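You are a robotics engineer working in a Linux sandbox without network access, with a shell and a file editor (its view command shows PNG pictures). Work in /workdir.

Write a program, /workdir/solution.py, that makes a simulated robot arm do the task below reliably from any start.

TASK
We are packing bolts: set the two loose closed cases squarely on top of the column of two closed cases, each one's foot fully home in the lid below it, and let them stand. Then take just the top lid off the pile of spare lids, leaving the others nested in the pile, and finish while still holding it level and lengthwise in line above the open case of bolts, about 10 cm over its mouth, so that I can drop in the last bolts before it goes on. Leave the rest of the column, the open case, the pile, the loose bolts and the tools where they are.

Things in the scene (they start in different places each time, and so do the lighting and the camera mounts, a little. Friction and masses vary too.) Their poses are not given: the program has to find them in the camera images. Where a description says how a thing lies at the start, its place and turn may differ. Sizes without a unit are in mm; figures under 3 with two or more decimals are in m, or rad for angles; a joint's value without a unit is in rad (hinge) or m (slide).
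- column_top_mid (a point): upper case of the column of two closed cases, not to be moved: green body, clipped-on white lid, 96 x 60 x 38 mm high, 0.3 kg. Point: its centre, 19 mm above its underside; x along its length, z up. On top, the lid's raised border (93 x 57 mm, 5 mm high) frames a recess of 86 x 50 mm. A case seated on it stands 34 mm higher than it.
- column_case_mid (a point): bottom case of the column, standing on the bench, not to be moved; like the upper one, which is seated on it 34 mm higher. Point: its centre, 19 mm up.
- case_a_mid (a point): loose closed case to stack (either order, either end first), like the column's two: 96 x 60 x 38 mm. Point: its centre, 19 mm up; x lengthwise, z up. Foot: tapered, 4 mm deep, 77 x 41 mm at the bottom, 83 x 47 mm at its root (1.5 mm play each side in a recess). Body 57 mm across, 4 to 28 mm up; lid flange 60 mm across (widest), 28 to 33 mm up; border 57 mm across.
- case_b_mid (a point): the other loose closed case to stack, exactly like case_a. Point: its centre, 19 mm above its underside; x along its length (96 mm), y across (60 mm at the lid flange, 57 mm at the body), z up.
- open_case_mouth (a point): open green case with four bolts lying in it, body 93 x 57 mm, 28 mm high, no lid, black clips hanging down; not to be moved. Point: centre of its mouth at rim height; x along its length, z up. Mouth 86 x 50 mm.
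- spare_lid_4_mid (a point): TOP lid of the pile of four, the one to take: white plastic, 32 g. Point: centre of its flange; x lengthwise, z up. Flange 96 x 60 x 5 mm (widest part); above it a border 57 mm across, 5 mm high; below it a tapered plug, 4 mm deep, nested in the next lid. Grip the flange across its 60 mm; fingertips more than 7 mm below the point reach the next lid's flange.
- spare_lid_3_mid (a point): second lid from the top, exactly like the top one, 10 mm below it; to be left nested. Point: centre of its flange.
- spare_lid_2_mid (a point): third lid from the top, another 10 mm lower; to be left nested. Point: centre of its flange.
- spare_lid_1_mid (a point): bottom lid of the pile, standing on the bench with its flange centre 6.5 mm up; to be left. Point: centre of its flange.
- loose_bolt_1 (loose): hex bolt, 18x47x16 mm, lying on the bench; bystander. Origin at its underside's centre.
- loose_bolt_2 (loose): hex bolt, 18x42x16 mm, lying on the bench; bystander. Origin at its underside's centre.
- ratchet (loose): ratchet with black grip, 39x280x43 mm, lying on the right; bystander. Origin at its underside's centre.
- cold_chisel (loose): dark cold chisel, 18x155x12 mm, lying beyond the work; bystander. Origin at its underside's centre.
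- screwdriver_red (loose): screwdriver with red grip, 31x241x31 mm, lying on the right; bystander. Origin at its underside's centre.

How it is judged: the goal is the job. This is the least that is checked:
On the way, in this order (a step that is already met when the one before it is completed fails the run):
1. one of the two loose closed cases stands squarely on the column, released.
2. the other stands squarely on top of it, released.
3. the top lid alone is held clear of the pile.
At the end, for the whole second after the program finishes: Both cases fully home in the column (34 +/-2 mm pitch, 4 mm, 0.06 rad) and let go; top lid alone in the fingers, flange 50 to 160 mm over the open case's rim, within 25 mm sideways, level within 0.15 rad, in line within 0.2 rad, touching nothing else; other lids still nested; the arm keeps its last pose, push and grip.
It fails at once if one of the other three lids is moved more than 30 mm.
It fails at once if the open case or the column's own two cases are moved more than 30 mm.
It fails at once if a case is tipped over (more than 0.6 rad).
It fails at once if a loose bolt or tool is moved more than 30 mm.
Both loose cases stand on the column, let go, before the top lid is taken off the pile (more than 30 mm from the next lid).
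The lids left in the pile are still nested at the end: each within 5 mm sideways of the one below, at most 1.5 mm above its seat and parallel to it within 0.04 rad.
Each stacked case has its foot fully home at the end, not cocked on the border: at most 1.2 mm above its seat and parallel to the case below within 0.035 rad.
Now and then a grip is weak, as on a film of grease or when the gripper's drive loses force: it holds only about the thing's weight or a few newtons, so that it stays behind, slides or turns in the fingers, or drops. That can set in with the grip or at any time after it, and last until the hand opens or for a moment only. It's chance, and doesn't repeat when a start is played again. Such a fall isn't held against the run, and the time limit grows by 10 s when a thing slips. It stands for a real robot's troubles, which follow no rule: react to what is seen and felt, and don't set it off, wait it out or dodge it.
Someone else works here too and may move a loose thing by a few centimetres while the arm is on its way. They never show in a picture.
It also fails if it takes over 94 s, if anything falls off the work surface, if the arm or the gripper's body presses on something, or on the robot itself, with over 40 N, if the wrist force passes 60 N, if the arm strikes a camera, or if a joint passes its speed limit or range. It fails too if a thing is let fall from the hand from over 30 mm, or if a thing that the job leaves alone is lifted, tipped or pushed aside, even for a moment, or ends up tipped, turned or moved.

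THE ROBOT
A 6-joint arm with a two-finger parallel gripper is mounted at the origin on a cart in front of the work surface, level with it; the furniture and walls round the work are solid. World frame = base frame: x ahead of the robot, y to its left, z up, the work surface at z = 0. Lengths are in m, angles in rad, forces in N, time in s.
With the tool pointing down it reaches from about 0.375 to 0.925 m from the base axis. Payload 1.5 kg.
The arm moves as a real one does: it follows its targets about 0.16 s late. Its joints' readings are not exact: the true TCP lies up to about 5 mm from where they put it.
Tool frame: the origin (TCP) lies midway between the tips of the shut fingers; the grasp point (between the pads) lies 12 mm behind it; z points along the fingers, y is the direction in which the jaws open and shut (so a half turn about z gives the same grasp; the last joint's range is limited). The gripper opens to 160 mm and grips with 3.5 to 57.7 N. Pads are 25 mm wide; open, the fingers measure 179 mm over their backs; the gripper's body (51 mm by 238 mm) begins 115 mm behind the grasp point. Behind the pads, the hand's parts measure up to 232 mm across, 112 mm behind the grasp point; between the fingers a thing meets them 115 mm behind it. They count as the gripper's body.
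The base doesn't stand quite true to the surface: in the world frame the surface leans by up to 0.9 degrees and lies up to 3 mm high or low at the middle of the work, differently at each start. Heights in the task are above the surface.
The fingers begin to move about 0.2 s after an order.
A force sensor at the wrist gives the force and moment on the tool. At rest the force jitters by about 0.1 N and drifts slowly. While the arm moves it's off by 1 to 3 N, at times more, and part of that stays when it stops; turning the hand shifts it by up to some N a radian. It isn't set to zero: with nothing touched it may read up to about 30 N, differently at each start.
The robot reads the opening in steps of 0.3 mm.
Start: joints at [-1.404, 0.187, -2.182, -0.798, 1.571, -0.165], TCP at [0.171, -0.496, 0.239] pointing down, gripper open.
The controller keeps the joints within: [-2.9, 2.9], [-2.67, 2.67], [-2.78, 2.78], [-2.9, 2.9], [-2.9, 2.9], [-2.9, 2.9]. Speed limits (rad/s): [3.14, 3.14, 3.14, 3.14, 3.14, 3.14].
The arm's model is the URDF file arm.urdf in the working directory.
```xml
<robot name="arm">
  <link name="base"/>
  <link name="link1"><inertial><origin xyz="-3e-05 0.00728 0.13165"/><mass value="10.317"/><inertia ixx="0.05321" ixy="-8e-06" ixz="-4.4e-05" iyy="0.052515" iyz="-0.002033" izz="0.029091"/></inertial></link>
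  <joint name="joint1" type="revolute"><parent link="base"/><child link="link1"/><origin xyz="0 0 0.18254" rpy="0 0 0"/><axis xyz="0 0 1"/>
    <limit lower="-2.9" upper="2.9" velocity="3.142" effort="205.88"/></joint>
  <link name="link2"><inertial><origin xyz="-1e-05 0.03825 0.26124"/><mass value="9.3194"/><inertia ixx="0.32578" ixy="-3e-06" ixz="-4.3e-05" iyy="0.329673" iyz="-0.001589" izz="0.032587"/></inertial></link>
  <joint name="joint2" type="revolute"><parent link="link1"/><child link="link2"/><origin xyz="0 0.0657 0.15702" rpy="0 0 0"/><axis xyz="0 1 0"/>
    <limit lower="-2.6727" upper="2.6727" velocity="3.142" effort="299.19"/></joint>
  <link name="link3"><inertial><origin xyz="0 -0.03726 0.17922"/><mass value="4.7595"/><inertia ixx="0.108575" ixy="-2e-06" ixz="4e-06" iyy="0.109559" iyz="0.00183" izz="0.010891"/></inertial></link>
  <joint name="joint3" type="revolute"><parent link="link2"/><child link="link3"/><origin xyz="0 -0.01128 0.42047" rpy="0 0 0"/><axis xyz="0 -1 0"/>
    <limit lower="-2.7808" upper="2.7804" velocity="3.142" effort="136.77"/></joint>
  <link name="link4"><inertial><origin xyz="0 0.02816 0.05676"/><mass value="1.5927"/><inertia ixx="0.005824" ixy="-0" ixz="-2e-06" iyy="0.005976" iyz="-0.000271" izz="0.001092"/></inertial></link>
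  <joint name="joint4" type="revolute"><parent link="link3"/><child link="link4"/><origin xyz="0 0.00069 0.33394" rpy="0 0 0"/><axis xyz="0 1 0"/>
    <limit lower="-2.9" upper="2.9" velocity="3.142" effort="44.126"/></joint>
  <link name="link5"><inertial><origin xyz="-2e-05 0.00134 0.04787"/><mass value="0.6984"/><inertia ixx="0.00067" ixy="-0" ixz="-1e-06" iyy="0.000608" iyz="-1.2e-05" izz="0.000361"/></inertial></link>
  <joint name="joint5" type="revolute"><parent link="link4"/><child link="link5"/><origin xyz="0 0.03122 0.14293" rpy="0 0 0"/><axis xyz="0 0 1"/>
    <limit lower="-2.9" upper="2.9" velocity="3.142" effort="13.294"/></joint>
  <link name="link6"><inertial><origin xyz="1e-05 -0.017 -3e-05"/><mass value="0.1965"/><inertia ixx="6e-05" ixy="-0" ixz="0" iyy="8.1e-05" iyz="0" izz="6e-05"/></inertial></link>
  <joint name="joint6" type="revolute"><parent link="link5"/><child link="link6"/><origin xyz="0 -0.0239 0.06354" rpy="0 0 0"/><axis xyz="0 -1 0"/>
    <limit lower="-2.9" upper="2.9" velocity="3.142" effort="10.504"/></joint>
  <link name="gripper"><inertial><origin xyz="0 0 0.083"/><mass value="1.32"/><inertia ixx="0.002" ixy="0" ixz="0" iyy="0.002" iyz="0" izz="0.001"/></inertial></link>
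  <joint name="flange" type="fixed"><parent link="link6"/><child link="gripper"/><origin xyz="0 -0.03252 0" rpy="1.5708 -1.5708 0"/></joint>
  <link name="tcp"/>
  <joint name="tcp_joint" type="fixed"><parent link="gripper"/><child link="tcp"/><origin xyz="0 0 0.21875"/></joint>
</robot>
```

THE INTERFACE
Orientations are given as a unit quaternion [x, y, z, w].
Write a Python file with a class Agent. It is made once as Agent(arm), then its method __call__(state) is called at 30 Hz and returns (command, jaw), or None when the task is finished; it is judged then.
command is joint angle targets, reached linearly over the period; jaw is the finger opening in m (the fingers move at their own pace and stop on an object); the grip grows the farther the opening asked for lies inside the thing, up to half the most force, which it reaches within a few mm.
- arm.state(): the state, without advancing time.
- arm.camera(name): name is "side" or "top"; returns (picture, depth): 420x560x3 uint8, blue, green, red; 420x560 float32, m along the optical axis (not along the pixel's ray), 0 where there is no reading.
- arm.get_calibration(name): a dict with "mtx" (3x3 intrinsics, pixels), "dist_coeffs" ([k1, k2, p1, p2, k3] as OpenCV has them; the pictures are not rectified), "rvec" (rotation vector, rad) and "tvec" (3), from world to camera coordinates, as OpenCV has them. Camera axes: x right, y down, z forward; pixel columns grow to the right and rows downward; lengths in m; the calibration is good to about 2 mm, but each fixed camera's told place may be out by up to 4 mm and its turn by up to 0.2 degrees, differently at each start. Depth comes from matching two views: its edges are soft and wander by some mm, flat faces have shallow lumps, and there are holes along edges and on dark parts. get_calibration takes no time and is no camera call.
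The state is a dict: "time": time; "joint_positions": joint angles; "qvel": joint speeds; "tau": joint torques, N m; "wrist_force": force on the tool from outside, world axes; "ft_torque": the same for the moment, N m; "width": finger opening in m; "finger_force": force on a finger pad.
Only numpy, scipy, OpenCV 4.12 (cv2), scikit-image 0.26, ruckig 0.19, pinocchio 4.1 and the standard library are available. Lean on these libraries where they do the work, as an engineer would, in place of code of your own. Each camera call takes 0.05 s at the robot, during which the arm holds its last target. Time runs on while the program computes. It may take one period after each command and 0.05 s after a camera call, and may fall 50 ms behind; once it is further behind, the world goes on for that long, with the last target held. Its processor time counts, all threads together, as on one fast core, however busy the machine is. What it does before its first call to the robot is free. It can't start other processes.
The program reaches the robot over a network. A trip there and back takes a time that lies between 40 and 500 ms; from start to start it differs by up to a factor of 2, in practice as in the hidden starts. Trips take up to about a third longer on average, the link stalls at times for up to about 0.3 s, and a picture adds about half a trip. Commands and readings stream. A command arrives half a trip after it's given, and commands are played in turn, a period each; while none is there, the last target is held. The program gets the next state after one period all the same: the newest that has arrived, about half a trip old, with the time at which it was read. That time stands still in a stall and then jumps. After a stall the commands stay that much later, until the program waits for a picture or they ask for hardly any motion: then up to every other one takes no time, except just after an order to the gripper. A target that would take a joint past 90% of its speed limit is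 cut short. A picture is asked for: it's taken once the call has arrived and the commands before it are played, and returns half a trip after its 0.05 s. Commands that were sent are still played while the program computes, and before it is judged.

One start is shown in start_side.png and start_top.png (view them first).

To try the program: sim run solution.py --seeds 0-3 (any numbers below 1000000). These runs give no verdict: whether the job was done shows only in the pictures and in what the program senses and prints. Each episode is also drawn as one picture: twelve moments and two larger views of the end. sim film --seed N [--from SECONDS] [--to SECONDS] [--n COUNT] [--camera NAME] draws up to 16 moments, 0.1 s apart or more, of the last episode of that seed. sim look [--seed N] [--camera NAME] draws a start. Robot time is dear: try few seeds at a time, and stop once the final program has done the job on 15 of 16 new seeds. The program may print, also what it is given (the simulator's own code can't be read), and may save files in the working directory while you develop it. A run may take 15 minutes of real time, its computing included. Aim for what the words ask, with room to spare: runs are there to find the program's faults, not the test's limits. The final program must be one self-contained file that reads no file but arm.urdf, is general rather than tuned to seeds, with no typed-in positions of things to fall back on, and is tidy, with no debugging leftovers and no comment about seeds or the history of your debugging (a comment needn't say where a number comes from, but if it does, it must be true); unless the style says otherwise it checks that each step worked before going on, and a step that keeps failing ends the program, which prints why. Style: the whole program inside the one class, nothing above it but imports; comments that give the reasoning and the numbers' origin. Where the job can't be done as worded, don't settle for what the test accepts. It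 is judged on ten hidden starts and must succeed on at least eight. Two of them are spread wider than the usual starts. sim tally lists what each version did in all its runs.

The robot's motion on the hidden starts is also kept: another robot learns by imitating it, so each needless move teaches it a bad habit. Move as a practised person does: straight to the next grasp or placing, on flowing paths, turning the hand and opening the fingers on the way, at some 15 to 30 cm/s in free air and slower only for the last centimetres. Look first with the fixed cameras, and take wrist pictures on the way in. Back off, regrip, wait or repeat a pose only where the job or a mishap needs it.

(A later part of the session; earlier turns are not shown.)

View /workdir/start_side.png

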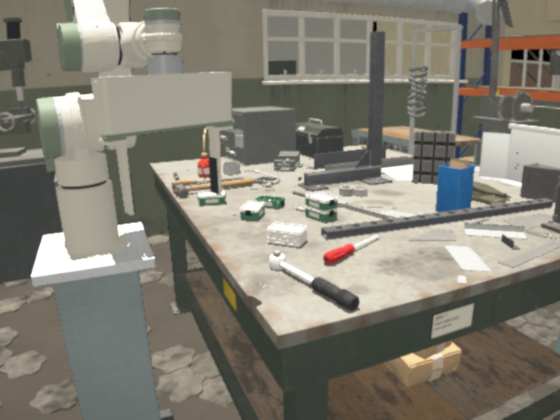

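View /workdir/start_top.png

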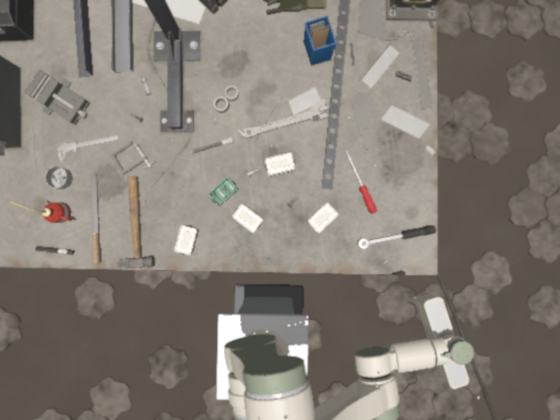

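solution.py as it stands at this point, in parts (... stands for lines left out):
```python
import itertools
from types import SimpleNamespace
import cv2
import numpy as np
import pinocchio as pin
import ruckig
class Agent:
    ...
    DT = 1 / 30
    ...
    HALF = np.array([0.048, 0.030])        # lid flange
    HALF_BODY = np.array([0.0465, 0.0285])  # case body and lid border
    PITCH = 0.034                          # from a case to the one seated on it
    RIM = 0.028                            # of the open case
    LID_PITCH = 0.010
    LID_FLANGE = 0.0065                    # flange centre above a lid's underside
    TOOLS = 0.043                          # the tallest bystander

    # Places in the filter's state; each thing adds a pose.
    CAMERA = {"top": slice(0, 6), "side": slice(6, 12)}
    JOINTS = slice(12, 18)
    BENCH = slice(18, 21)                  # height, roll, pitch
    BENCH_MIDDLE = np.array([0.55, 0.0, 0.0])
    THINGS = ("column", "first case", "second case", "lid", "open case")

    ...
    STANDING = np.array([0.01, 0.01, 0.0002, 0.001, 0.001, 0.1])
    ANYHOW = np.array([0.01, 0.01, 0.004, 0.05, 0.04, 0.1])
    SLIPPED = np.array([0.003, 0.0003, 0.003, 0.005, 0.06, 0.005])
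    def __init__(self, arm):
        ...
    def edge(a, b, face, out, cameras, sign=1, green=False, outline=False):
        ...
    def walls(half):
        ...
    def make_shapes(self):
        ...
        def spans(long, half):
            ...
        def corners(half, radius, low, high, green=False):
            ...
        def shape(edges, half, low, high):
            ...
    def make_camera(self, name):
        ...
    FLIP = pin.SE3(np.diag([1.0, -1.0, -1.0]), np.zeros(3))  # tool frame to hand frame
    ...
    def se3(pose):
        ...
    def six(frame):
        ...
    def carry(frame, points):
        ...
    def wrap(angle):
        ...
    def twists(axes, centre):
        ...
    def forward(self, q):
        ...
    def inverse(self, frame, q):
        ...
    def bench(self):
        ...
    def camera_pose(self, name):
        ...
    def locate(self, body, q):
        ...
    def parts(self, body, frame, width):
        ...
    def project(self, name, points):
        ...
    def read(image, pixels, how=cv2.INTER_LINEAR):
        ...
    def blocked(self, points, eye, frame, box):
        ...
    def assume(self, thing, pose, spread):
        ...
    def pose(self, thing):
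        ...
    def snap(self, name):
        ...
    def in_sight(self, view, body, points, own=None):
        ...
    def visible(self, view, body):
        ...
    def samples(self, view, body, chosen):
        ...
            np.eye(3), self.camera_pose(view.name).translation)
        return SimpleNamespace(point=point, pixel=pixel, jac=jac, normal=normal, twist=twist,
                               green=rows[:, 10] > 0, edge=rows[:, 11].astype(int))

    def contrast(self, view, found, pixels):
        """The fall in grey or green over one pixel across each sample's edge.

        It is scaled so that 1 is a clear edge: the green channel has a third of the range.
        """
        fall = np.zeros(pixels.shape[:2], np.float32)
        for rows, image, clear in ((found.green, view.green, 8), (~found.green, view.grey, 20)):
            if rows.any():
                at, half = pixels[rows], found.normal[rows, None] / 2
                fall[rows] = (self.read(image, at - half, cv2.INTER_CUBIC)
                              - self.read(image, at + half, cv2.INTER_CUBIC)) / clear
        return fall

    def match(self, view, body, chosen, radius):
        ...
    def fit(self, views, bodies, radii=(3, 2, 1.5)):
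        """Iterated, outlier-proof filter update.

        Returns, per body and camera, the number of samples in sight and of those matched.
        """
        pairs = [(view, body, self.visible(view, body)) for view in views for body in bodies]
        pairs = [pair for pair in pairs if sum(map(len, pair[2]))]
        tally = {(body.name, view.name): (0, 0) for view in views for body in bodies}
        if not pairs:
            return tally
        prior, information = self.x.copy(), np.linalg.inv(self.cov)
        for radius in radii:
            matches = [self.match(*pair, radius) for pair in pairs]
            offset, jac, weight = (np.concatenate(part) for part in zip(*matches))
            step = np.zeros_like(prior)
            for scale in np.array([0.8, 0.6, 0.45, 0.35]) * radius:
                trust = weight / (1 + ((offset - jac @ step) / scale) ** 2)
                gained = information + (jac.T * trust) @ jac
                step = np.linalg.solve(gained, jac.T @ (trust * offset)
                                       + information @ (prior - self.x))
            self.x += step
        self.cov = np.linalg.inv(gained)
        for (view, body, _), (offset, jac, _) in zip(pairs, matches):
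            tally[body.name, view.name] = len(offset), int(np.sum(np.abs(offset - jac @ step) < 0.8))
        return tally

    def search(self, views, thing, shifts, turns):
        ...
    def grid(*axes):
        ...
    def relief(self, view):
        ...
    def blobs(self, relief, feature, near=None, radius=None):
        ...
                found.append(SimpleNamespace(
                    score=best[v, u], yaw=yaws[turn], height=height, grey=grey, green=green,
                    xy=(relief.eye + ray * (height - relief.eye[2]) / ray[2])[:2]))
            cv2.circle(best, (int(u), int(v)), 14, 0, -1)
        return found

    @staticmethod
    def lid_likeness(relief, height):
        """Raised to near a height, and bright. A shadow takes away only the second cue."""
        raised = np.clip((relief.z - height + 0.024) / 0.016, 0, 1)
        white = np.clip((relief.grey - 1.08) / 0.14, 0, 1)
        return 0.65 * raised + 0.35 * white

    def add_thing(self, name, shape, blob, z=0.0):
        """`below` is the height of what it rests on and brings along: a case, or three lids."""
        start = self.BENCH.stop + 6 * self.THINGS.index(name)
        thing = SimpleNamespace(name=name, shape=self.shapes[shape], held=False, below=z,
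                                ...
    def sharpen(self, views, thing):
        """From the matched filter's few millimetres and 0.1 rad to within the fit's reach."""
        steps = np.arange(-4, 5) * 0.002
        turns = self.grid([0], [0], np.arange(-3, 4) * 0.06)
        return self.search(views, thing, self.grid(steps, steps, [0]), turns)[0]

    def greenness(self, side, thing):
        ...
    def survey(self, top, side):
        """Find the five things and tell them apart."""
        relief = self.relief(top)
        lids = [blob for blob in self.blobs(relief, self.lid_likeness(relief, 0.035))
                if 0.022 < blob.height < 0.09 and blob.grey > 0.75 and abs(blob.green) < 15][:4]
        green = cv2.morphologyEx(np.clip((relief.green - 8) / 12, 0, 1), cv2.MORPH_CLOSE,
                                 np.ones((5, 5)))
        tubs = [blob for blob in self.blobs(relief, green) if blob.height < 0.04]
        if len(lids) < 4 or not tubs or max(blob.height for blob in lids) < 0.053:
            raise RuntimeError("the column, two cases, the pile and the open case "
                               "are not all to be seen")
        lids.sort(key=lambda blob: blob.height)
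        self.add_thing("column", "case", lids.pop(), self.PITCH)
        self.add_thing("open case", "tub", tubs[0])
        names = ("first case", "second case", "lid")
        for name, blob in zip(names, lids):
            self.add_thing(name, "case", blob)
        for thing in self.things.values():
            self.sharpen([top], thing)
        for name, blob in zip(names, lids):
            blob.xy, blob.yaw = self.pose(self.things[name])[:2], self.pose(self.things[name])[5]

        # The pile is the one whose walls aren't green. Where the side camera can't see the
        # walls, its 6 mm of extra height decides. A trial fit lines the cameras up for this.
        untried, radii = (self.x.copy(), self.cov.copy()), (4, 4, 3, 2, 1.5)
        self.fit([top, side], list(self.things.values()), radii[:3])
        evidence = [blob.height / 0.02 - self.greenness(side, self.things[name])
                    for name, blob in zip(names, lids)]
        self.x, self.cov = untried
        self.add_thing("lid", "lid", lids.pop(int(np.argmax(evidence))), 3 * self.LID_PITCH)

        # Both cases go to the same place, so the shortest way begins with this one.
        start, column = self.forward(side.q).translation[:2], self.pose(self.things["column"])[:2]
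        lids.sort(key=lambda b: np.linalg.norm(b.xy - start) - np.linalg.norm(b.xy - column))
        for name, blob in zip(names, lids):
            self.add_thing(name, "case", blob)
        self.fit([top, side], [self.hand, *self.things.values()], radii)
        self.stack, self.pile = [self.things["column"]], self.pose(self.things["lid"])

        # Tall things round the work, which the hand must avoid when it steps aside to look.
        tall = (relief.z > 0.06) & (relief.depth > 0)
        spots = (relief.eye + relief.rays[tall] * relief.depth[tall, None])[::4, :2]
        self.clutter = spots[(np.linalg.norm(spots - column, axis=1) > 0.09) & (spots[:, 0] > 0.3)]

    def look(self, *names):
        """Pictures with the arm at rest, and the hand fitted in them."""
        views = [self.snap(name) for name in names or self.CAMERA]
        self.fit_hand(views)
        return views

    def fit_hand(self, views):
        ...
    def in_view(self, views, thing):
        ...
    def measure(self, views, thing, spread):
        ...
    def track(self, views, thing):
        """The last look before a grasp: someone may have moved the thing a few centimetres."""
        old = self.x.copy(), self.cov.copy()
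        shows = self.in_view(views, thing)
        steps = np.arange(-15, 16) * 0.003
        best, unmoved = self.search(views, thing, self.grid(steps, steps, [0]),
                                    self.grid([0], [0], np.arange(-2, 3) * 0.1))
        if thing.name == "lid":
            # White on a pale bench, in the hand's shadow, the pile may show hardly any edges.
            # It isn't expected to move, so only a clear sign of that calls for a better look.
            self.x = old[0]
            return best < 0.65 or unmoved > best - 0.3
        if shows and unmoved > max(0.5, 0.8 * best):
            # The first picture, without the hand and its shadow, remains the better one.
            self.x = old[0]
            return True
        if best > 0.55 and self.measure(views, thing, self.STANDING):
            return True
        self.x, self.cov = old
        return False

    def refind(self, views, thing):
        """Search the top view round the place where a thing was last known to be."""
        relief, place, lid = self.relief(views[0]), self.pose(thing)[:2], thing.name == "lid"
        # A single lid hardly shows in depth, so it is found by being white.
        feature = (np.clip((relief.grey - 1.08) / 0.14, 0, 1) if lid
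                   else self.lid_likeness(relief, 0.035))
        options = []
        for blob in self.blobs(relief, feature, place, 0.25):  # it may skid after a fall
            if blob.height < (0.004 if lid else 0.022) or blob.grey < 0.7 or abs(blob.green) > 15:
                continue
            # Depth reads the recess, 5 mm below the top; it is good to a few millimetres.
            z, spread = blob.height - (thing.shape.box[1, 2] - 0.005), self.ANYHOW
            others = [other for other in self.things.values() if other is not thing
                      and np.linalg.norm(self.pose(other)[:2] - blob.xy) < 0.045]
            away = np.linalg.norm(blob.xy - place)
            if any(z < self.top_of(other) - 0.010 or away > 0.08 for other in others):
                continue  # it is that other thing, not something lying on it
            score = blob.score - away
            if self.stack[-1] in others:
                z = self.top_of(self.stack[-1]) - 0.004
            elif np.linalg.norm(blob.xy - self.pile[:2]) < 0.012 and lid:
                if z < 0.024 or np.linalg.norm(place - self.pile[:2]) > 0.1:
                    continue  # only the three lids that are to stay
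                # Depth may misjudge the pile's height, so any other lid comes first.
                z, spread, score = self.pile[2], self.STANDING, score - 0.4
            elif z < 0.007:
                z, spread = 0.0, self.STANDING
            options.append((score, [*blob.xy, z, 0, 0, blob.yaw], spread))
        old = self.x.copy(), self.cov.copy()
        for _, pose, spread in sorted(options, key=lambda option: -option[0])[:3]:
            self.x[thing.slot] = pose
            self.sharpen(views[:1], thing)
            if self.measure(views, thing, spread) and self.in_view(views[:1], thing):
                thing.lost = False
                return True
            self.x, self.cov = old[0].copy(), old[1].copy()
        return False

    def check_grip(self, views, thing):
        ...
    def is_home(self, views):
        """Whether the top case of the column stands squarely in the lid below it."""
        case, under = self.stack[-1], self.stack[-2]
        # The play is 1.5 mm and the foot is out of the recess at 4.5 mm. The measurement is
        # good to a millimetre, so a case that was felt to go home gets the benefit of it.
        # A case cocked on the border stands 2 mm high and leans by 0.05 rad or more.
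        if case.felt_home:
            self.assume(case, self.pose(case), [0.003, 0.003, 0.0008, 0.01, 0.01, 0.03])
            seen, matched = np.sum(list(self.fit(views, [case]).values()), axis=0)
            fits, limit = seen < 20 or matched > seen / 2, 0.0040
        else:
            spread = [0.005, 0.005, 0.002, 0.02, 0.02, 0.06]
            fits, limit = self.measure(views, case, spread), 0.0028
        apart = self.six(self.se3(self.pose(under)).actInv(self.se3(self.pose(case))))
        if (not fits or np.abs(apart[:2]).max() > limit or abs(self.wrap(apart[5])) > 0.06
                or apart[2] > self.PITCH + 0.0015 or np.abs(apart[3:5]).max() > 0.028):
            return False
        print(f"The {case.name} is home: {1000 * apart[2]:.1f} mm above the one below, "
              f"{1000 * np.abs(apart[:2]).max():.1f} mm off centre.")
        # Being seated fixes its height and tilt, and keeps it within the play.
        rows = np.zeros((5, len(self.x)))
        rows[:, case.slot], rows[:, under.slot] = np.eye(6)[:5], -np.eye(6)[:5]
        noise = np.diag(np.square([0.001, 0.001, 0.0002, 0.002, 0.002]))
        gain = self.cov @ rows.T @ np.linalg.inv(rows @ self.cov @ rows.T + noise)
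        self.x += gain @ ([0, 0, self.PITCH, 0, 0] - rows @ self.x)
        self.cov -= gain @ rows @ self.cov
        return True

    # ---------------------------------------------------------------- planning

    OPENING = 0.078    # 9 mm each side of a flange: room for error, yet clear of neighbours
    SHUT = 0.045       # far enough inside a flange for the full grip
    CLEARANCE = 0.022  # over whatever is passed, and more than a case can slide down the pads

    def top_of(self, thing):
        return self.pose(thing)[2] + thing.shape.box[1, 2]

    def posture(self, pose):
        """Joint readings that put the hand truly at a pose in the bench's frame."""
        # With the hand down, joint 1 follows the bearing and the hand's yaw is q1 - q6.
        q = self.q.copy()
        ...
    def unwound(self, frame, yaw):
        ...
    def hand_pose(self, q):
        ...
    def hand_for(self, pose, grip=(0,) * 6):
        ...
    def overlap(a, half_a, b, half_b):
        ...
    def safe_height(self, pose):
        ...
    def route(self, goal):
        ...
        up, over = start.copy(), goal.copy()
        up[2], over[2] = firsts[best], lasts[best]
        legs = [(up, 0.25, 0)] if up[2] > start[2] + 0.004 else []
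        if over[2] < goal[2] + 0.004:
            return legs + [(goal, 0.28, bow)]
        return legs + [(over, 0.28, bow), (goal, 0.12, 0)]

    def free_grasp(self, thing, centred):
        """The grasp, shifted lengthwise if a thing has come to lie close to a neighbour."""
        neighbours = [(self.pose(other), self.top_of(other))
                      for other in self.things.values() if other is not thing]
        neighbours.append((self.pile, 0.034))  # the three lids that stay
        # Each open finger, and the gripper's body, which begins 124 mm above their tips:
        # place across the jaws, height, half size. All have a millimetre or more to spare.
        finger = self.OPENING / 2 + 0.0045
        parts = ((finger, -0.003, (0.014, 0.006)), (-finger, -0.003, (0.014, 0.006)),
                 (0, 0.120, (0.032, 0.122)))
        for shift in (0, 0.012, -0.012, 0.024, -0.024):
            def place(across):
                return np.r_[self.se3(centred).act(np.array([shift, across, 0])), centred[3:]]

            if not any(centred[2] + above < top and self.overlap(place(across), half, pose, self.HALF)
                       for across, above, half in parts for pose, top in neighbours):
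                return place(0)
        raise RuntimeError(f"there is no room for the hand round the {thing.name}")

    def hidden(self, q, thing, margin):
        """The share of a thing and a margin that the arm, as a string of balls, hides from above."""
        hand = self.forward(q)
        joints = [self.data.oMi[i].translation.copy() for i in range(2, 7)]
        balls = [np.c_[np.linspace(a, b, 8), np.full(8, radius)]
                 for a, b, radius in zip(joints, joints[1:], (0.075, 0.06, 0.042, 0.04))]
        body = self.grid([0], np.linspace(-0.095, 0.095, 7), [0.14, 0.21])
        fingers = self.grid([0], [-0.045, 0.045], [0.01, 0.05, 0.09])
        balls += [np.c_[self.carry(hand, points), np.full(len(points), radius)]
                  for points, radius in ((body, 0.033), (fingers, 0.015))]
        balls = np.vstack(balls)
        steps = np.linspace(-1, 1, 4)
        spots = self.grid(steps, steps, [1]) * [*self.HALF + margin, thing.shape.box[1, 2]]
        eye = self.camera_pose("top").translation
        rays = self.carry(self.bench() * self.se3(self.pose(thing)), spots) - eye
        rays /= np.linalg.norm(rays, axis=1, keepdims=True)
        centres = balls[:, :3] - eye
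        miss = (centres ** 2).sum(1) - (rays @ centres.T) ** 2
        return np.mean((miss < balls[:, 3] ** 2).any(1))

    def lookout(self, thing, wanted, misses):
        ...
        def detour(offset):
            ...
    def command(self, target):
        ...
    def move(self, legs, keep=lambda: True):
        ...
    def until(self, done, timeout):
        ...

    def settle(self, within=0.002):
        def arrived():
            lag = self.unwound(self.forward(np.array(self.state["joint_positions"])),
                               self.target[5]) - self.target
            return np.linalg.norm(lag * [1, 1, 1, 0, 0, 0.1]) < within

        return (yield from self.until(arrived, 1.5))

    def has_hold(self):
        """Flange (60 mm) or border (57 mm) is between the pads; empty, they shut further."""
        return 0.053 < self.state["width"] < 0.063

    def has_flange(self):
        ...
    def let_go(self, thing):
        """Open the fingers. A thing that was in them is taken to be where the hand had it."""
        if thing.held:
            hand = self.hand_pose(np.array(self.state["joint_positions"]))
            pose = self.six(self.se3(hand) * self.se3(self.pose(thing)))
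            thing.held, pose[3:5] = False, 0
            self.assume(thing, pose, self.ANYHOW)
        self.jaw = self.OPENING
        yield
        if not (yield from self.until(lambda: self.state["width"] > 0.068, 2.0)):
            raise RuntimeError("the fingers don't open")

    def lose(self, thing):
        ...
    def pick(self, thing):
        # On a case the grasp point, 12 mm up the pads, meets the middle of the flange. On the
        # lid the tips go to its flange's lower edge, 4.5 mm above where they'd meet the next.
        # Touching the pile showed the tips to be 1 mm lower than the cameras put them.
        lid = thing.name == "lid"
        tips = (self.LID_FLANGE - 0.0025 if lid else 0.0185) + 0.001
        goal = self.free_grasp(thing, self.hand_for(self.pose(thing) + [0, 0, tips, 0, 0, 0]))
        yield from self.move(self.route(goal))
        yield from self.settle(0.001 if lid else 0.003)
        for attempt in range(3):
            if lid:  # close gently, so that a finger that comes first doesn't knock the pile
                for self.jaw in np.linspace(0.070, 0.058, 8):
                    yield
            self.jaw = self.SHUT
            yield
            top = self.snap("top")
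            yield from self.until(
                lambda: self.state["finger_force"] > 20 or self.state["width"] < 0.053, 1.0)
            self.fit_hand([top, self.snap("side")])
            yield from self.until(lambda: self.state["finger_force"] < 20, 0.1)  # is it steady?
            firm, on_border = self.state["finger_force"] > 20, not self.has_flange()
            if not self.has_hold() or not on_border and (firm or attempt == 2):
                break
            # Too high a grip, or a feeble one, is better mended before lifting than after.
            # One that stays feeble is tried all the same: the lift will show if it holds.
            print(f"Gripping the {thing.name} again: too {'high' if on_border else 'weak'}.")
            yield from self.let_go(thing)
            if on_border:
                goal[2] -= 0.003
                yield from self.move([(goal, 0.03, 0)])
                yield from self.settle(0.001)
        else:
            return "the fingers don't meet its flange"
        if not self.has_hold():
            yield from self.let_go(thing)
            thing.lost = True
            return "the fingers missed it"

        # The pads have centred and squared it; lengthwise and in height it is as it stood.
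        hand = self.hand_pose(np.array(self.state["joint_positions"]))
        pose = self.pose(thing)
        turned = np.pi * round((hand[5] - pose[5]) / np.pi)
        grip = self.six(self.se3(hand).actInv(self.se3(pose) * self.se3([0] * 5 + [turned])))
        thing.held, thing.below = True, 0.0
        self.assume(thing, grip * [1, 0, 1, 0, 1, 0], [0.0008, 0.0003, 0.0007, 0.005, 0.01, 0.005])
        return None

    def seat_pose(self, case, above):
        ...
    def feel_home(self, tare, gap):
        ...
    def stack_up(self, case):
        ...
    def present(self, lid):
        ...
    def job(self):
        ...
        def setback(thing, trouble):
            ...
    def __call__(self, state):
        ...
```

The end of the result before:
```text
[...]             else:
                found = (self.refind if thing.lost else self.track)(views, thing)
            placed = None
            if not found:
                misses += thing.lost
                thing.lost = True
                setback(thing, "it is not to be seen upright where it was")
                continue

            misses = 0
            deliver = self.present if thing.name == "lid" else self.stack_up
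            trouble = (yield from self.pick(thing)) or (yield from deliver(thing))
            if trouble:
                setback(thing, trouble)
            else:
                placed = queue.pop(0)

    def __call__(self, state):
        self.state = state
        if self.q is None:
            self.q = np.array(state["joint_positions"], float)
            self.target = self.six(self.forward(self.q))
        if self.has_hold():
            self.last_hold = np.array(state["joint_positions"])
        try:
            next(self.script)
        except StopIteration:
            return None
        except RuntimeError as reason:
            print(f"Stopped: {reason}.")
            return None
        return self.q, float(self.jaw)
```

```bash
cd /workdir; python - <<'E'
exec(open('ed.py').read())
between("    def free_grasp","    def hidden(",'''    def free_grasp(self, thing, centred):
        """The grasp and the opening: shifted lengthwise, or narrower, if a neighbour is close."""
        neighbours = [(self.pose(other), self.top_of(other))
                      for other in self.things.values() if other is not thing]
        neighbours.append((self.pile, 0.034))  # the three lids that stay

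        def place(along, across):
            return np.r_[self.se3(centred).act(np.array([along, across, 0.0])), centred[3:]]

        for opening, shift in itertools.product((self.OPENING, 0.069),
                                                (0, 0.012, -0.012, 0.024, -0.024)):
            # Each open finger, and the gripper's body, which begins 124 mm above their tips:
            # place across the jaws, height, half size. All have a millimetre or more to spare.
            finger = opening / 2 + 0.0048
            parts = ((finger, -0.003, (0.014, 0.006)), (-finger, -0.003, (0.014, 0.006)),
                     (0, 0.120, (0.032, 0.122)))
            if not any(centred[2] + above < top
                       and self.overlap(place(shift, across), half, pose, self.HALF)
                       for across, above, half in parts for pose, top in neighbours):
                return place(shift, 0), opening
        raise RuntimeError(f"there is no room for the hand round the {thing.name}")

''')
R('''        goal = self.free_grasp(thing, self.hand_for(self.pose(thing) + [0, 0, tips, 0, 0, 0]))
''','''        centred = self.hand_for(self.pose(thing) + [0, 0, tips, 0, 0, 0])
        goal, self.jaw = self.free_grasp(thing, centred)
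''')
R("np.linspace(0.070, 0.058, 8)","np.linspace(0.069, 0.058, 7)")
R("unmoved > max(0.5, 0.8 * best)","unmoved > max(0.45, 0.8 * best)")
R("def look(self, *names):","def look(self):")
R("for name in names or self.CAMERA]","for name in self.CAMERA]")
R('''def lid_likeness(relief, height):
        """Raised to near a height, and bright. A shadow takes away only the second cue."""
        raised = np.clip((relief.z - height + 0.024) / 0.016, 0, 1)
        white = np.clip((relief.grey - 1.08) / 0.14, 0, 1)
        return 0.65 * raised + 0.35 * white''','''def whiteness(relief):
        """Lit white lids are at least a fifth brighter than the bench."""
        return np.clip((relief.grey - 1.08) / 0.14, 0, 1)

    def lid_likeness(self, relief):
        """Raised by over half a case's height, and white. A shadow spoils only the latter."""
        return 0.65 * np.clip((relief.z - 0.011) / 0.016, 0, 1) + 0.35 * self.whiteness(relief)''')
R('''        feature = (np.clip((relief.grey - 1.08) / 0.14, 0, 1) if lid
                   else self.lid_likeness(relief, 0.035))''','''        feature = self.whiteness(relief) if lid else self.lid_likeness(relief)''')
R("self.lid_likeness(relief, 0.035)","self.lid_likeness(relief)")
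R("Lit white lids are at least a fifth brighter than the bench.","Rises from 0 to 1 as a pixel gets to be a fifth brighter than the bench.")
R("the green channel has a third of the range","the green channel has the smaller range")
c='''    OPENING = 0.078    # 9 mm each side of a flange: room for error, yet clear of neighbours
    SHUT = 0.045       # far enough inside a flange for the full grip
    CLEARANCE = 0.022  # over whatever is passed, and more than a case can slide down the pads

'''
R(c,"");R("    # Places in the filter's state",c.replace("\n\n","\n    FIRM = 20          # N on a pad; a sound grip gives 29, half the gripper's most\n\n")+"    # Places in the filter's state")
s=s.replace('["finger_force"] > 20','["finger_force"] > self.FIRM').replace('["finger_force"] < 20','["finger_force"] < self.FIRM')
R('''            yield from self.until(lambda: self.state["finger_force"] < self.FIRM, 0.1)  # is it steady?
''','''            # A grip must be steady as well as firm.
            yield from self.until(lambda: self.state["finger_force"] < self.FIRM, 0.1)
''')
R('''self.until(lambda: self.state["finger_force"] > self.FIRM or not self.has_hold(), 1.5)''','''self.until(
                lambda: self.state["finger_force"] > self.FIRM or not self.has_hold(), 1.5)''')
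R('''            tally[body.name, view.name] = len(offset), int(np.sum(np.abs(offset - jac @ step) < 0.8))''','''            tally[body.name, view.name] = len(offset), np.sum(np.abs(offset - jac @ step) < 0.8)''')
R("The share of a thing and a margin that the arm, as a string of balls, hides from above.","The share of a thing and its margin that the arm (as balls) hides from above.")
R("return self.search(views, thing, self.grid(steps, steps, [0]), turns)[0]","self.search(views, thing, self.grid(steps, steps, [0]), turns)")
R("The measurement is\n        # good to a millimetre, so a case that was felt to go home gets the benefit of it.","The pictures may\n        # err by a millimetre or so: a case that was felt to go home gets the benefit of that.")
save()
E
awk 'length>100{print FILENAME": "FNR}' solution.py; sim run solution.py --seeds 100-107
```

```text
seed 100: ran (31.6 s, 0.44 s of it while the program computed)
  peaks (forces smoothed over 0.04 s; joint_speed as a share of its limit): {'wrist_N': 6.96, 'joint_speed': 0.48}
  printed:
    The first case is home: 33.6 mm above the one below, 0.3 mm off centre.
    The second case is home: 34.1 mm above the one below, 0.9 mm off centre.
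    Trying the lid again: it is not to be seen upright where it was.
    Done: the lid is held 99 mm over the open case, gripped across 59.4 mm.
seed 101: ran (33.12 s, 0.36 s of it while the program computed)
  peaks (forces smoothed over 0.04 s; joint_speed as a share of its limit): {'wrist_N': 11.4, 'joint_speed': 0.42}
  printed:
    The first case is home: 32.9 mm above the one below, 1.3 mm off centre.
    The second case is home: 33.4 mm above the one below, 0.4 mm off centre.
    Done: the lid is held 99 mm over the open case, gripped across 59.4 mm.
seed 102: ran (30.02 s, 0.42 s of it while the program computed)
  peaks (forces smoothed over 0.04 s; joint_speed as a share of its limit): {'wrist_N': 6.86, 'joint_speed': 0.58}; upsets: ['case_a was moved 26 mm at 3.4 s']
  printed:
    The first case is home: 33.7 mm above the one below, 0.9 mm off centre.
    The second case is home: 33.8 mm above the one below, 1.3 mm off centre.
    Done: the lid is held 100 mm over the open case, gripped across 56.3 mm.
seed 103: ran (30.76 s, 0.38 s of it while the program computed)
  peaks (forces smoothed over 0.04 s; joint_speed as a share of its limit): {'wrist_N': 6.15, 'joint_speed': 0.55}; upsets: ['case_a was moved 18 mm at 2.6 s']
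  printed:
    The first case is home: 34.0 mm above the one below, 0.3 mm off centre.
    The second case is home: 33.9 mm above the one below, 0.4 mm off centre.
    Done: the lid is held 99 mm over the open case, gripped across 58.9 mm.
seed 104: ran (29.92 s, 0.32 s of it while the program computed)
  peaks (forces smoothed over 0.04 s; joint_speed as a share of its limit): {'wrist_N': 6.78, 'joint_speed': 0.45}
  printed:
    The first case is home: 33.1 mm above the one below, 0.5 mm off centre.
    The second case is home: 33.2 mm above the one below, 1.0 mm off centre.
    Done: the lid is held 100 mm over the open case, gripped across 59.4 mm.
seed 105: ran (34.11 s, 0.38 s of it while the program computed)
  peaks (forces smoothed over 0.04 s; joint_speed as a share of its limit): {'wrist_N': 10.34, 'joint_speed': 0.76}; upsets: ['case_a was moved 29 mm at 3.5 s']
  printed:
    The first case is home: 33.9 mm above the one below, 0.4 mm off centre.
    The second case is home: 33.9 mm above the one below, 1.1 mm off centre.
    Stopped: the lid won't stay level in the fingers.
seed 106: ran (34.42 s, 0.3 s of it while the program computed)
  peaks (forces smoothed over 0.04 s; joint_speed as a share of its limit): {'wrist_N': 7.57, 'joint_speed': 0.5}
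  printed:
    The first case is home: 33.9 mm above the one below, 1.2 mm off centre.
    The second case is home: 34.3 mm above the one below, 1.2 mm off centre.
    Stopped: the lid won't stay level in the fingers.
seed 107: ran (30.05 s, 0.38 s of it while the program computed)
  peaks (forces smoothed over 0.04 s; joint_speed as a share of its limit): {'wrist_N': 6.31, 'joint_speed': 0.29}
  printed:
    The first case is home: 33.0 mm above the one below, 1.2 mm off centre.
    The second case is home: 33.3 mm above the one below, 0.1 mm off centre.
    Done: the lid is held 100 mm over the open case, gripped across 59.1 mm.
seed 100 drawn, picture: /workdir/pics/film_35_100.png
seed 101 drawn, picture: /workdir/pics/film_35_101.png
seed 102 drawn, picture: /workdir/pics/film_35_102.png
seed 103 drawn, picture: /workdir/pics/film_35_103.png
seed 104 drawn, picture: /workdir/pics/film_35_104.png
seed 105 drawn, picture: /workdir/pics/film_35_105.png
seed 106 drawn, picture: /workdir/pics/film_35_106.png
seed 107 drawn, picture: /workdir/pics/film_35_107.png
8 run
```

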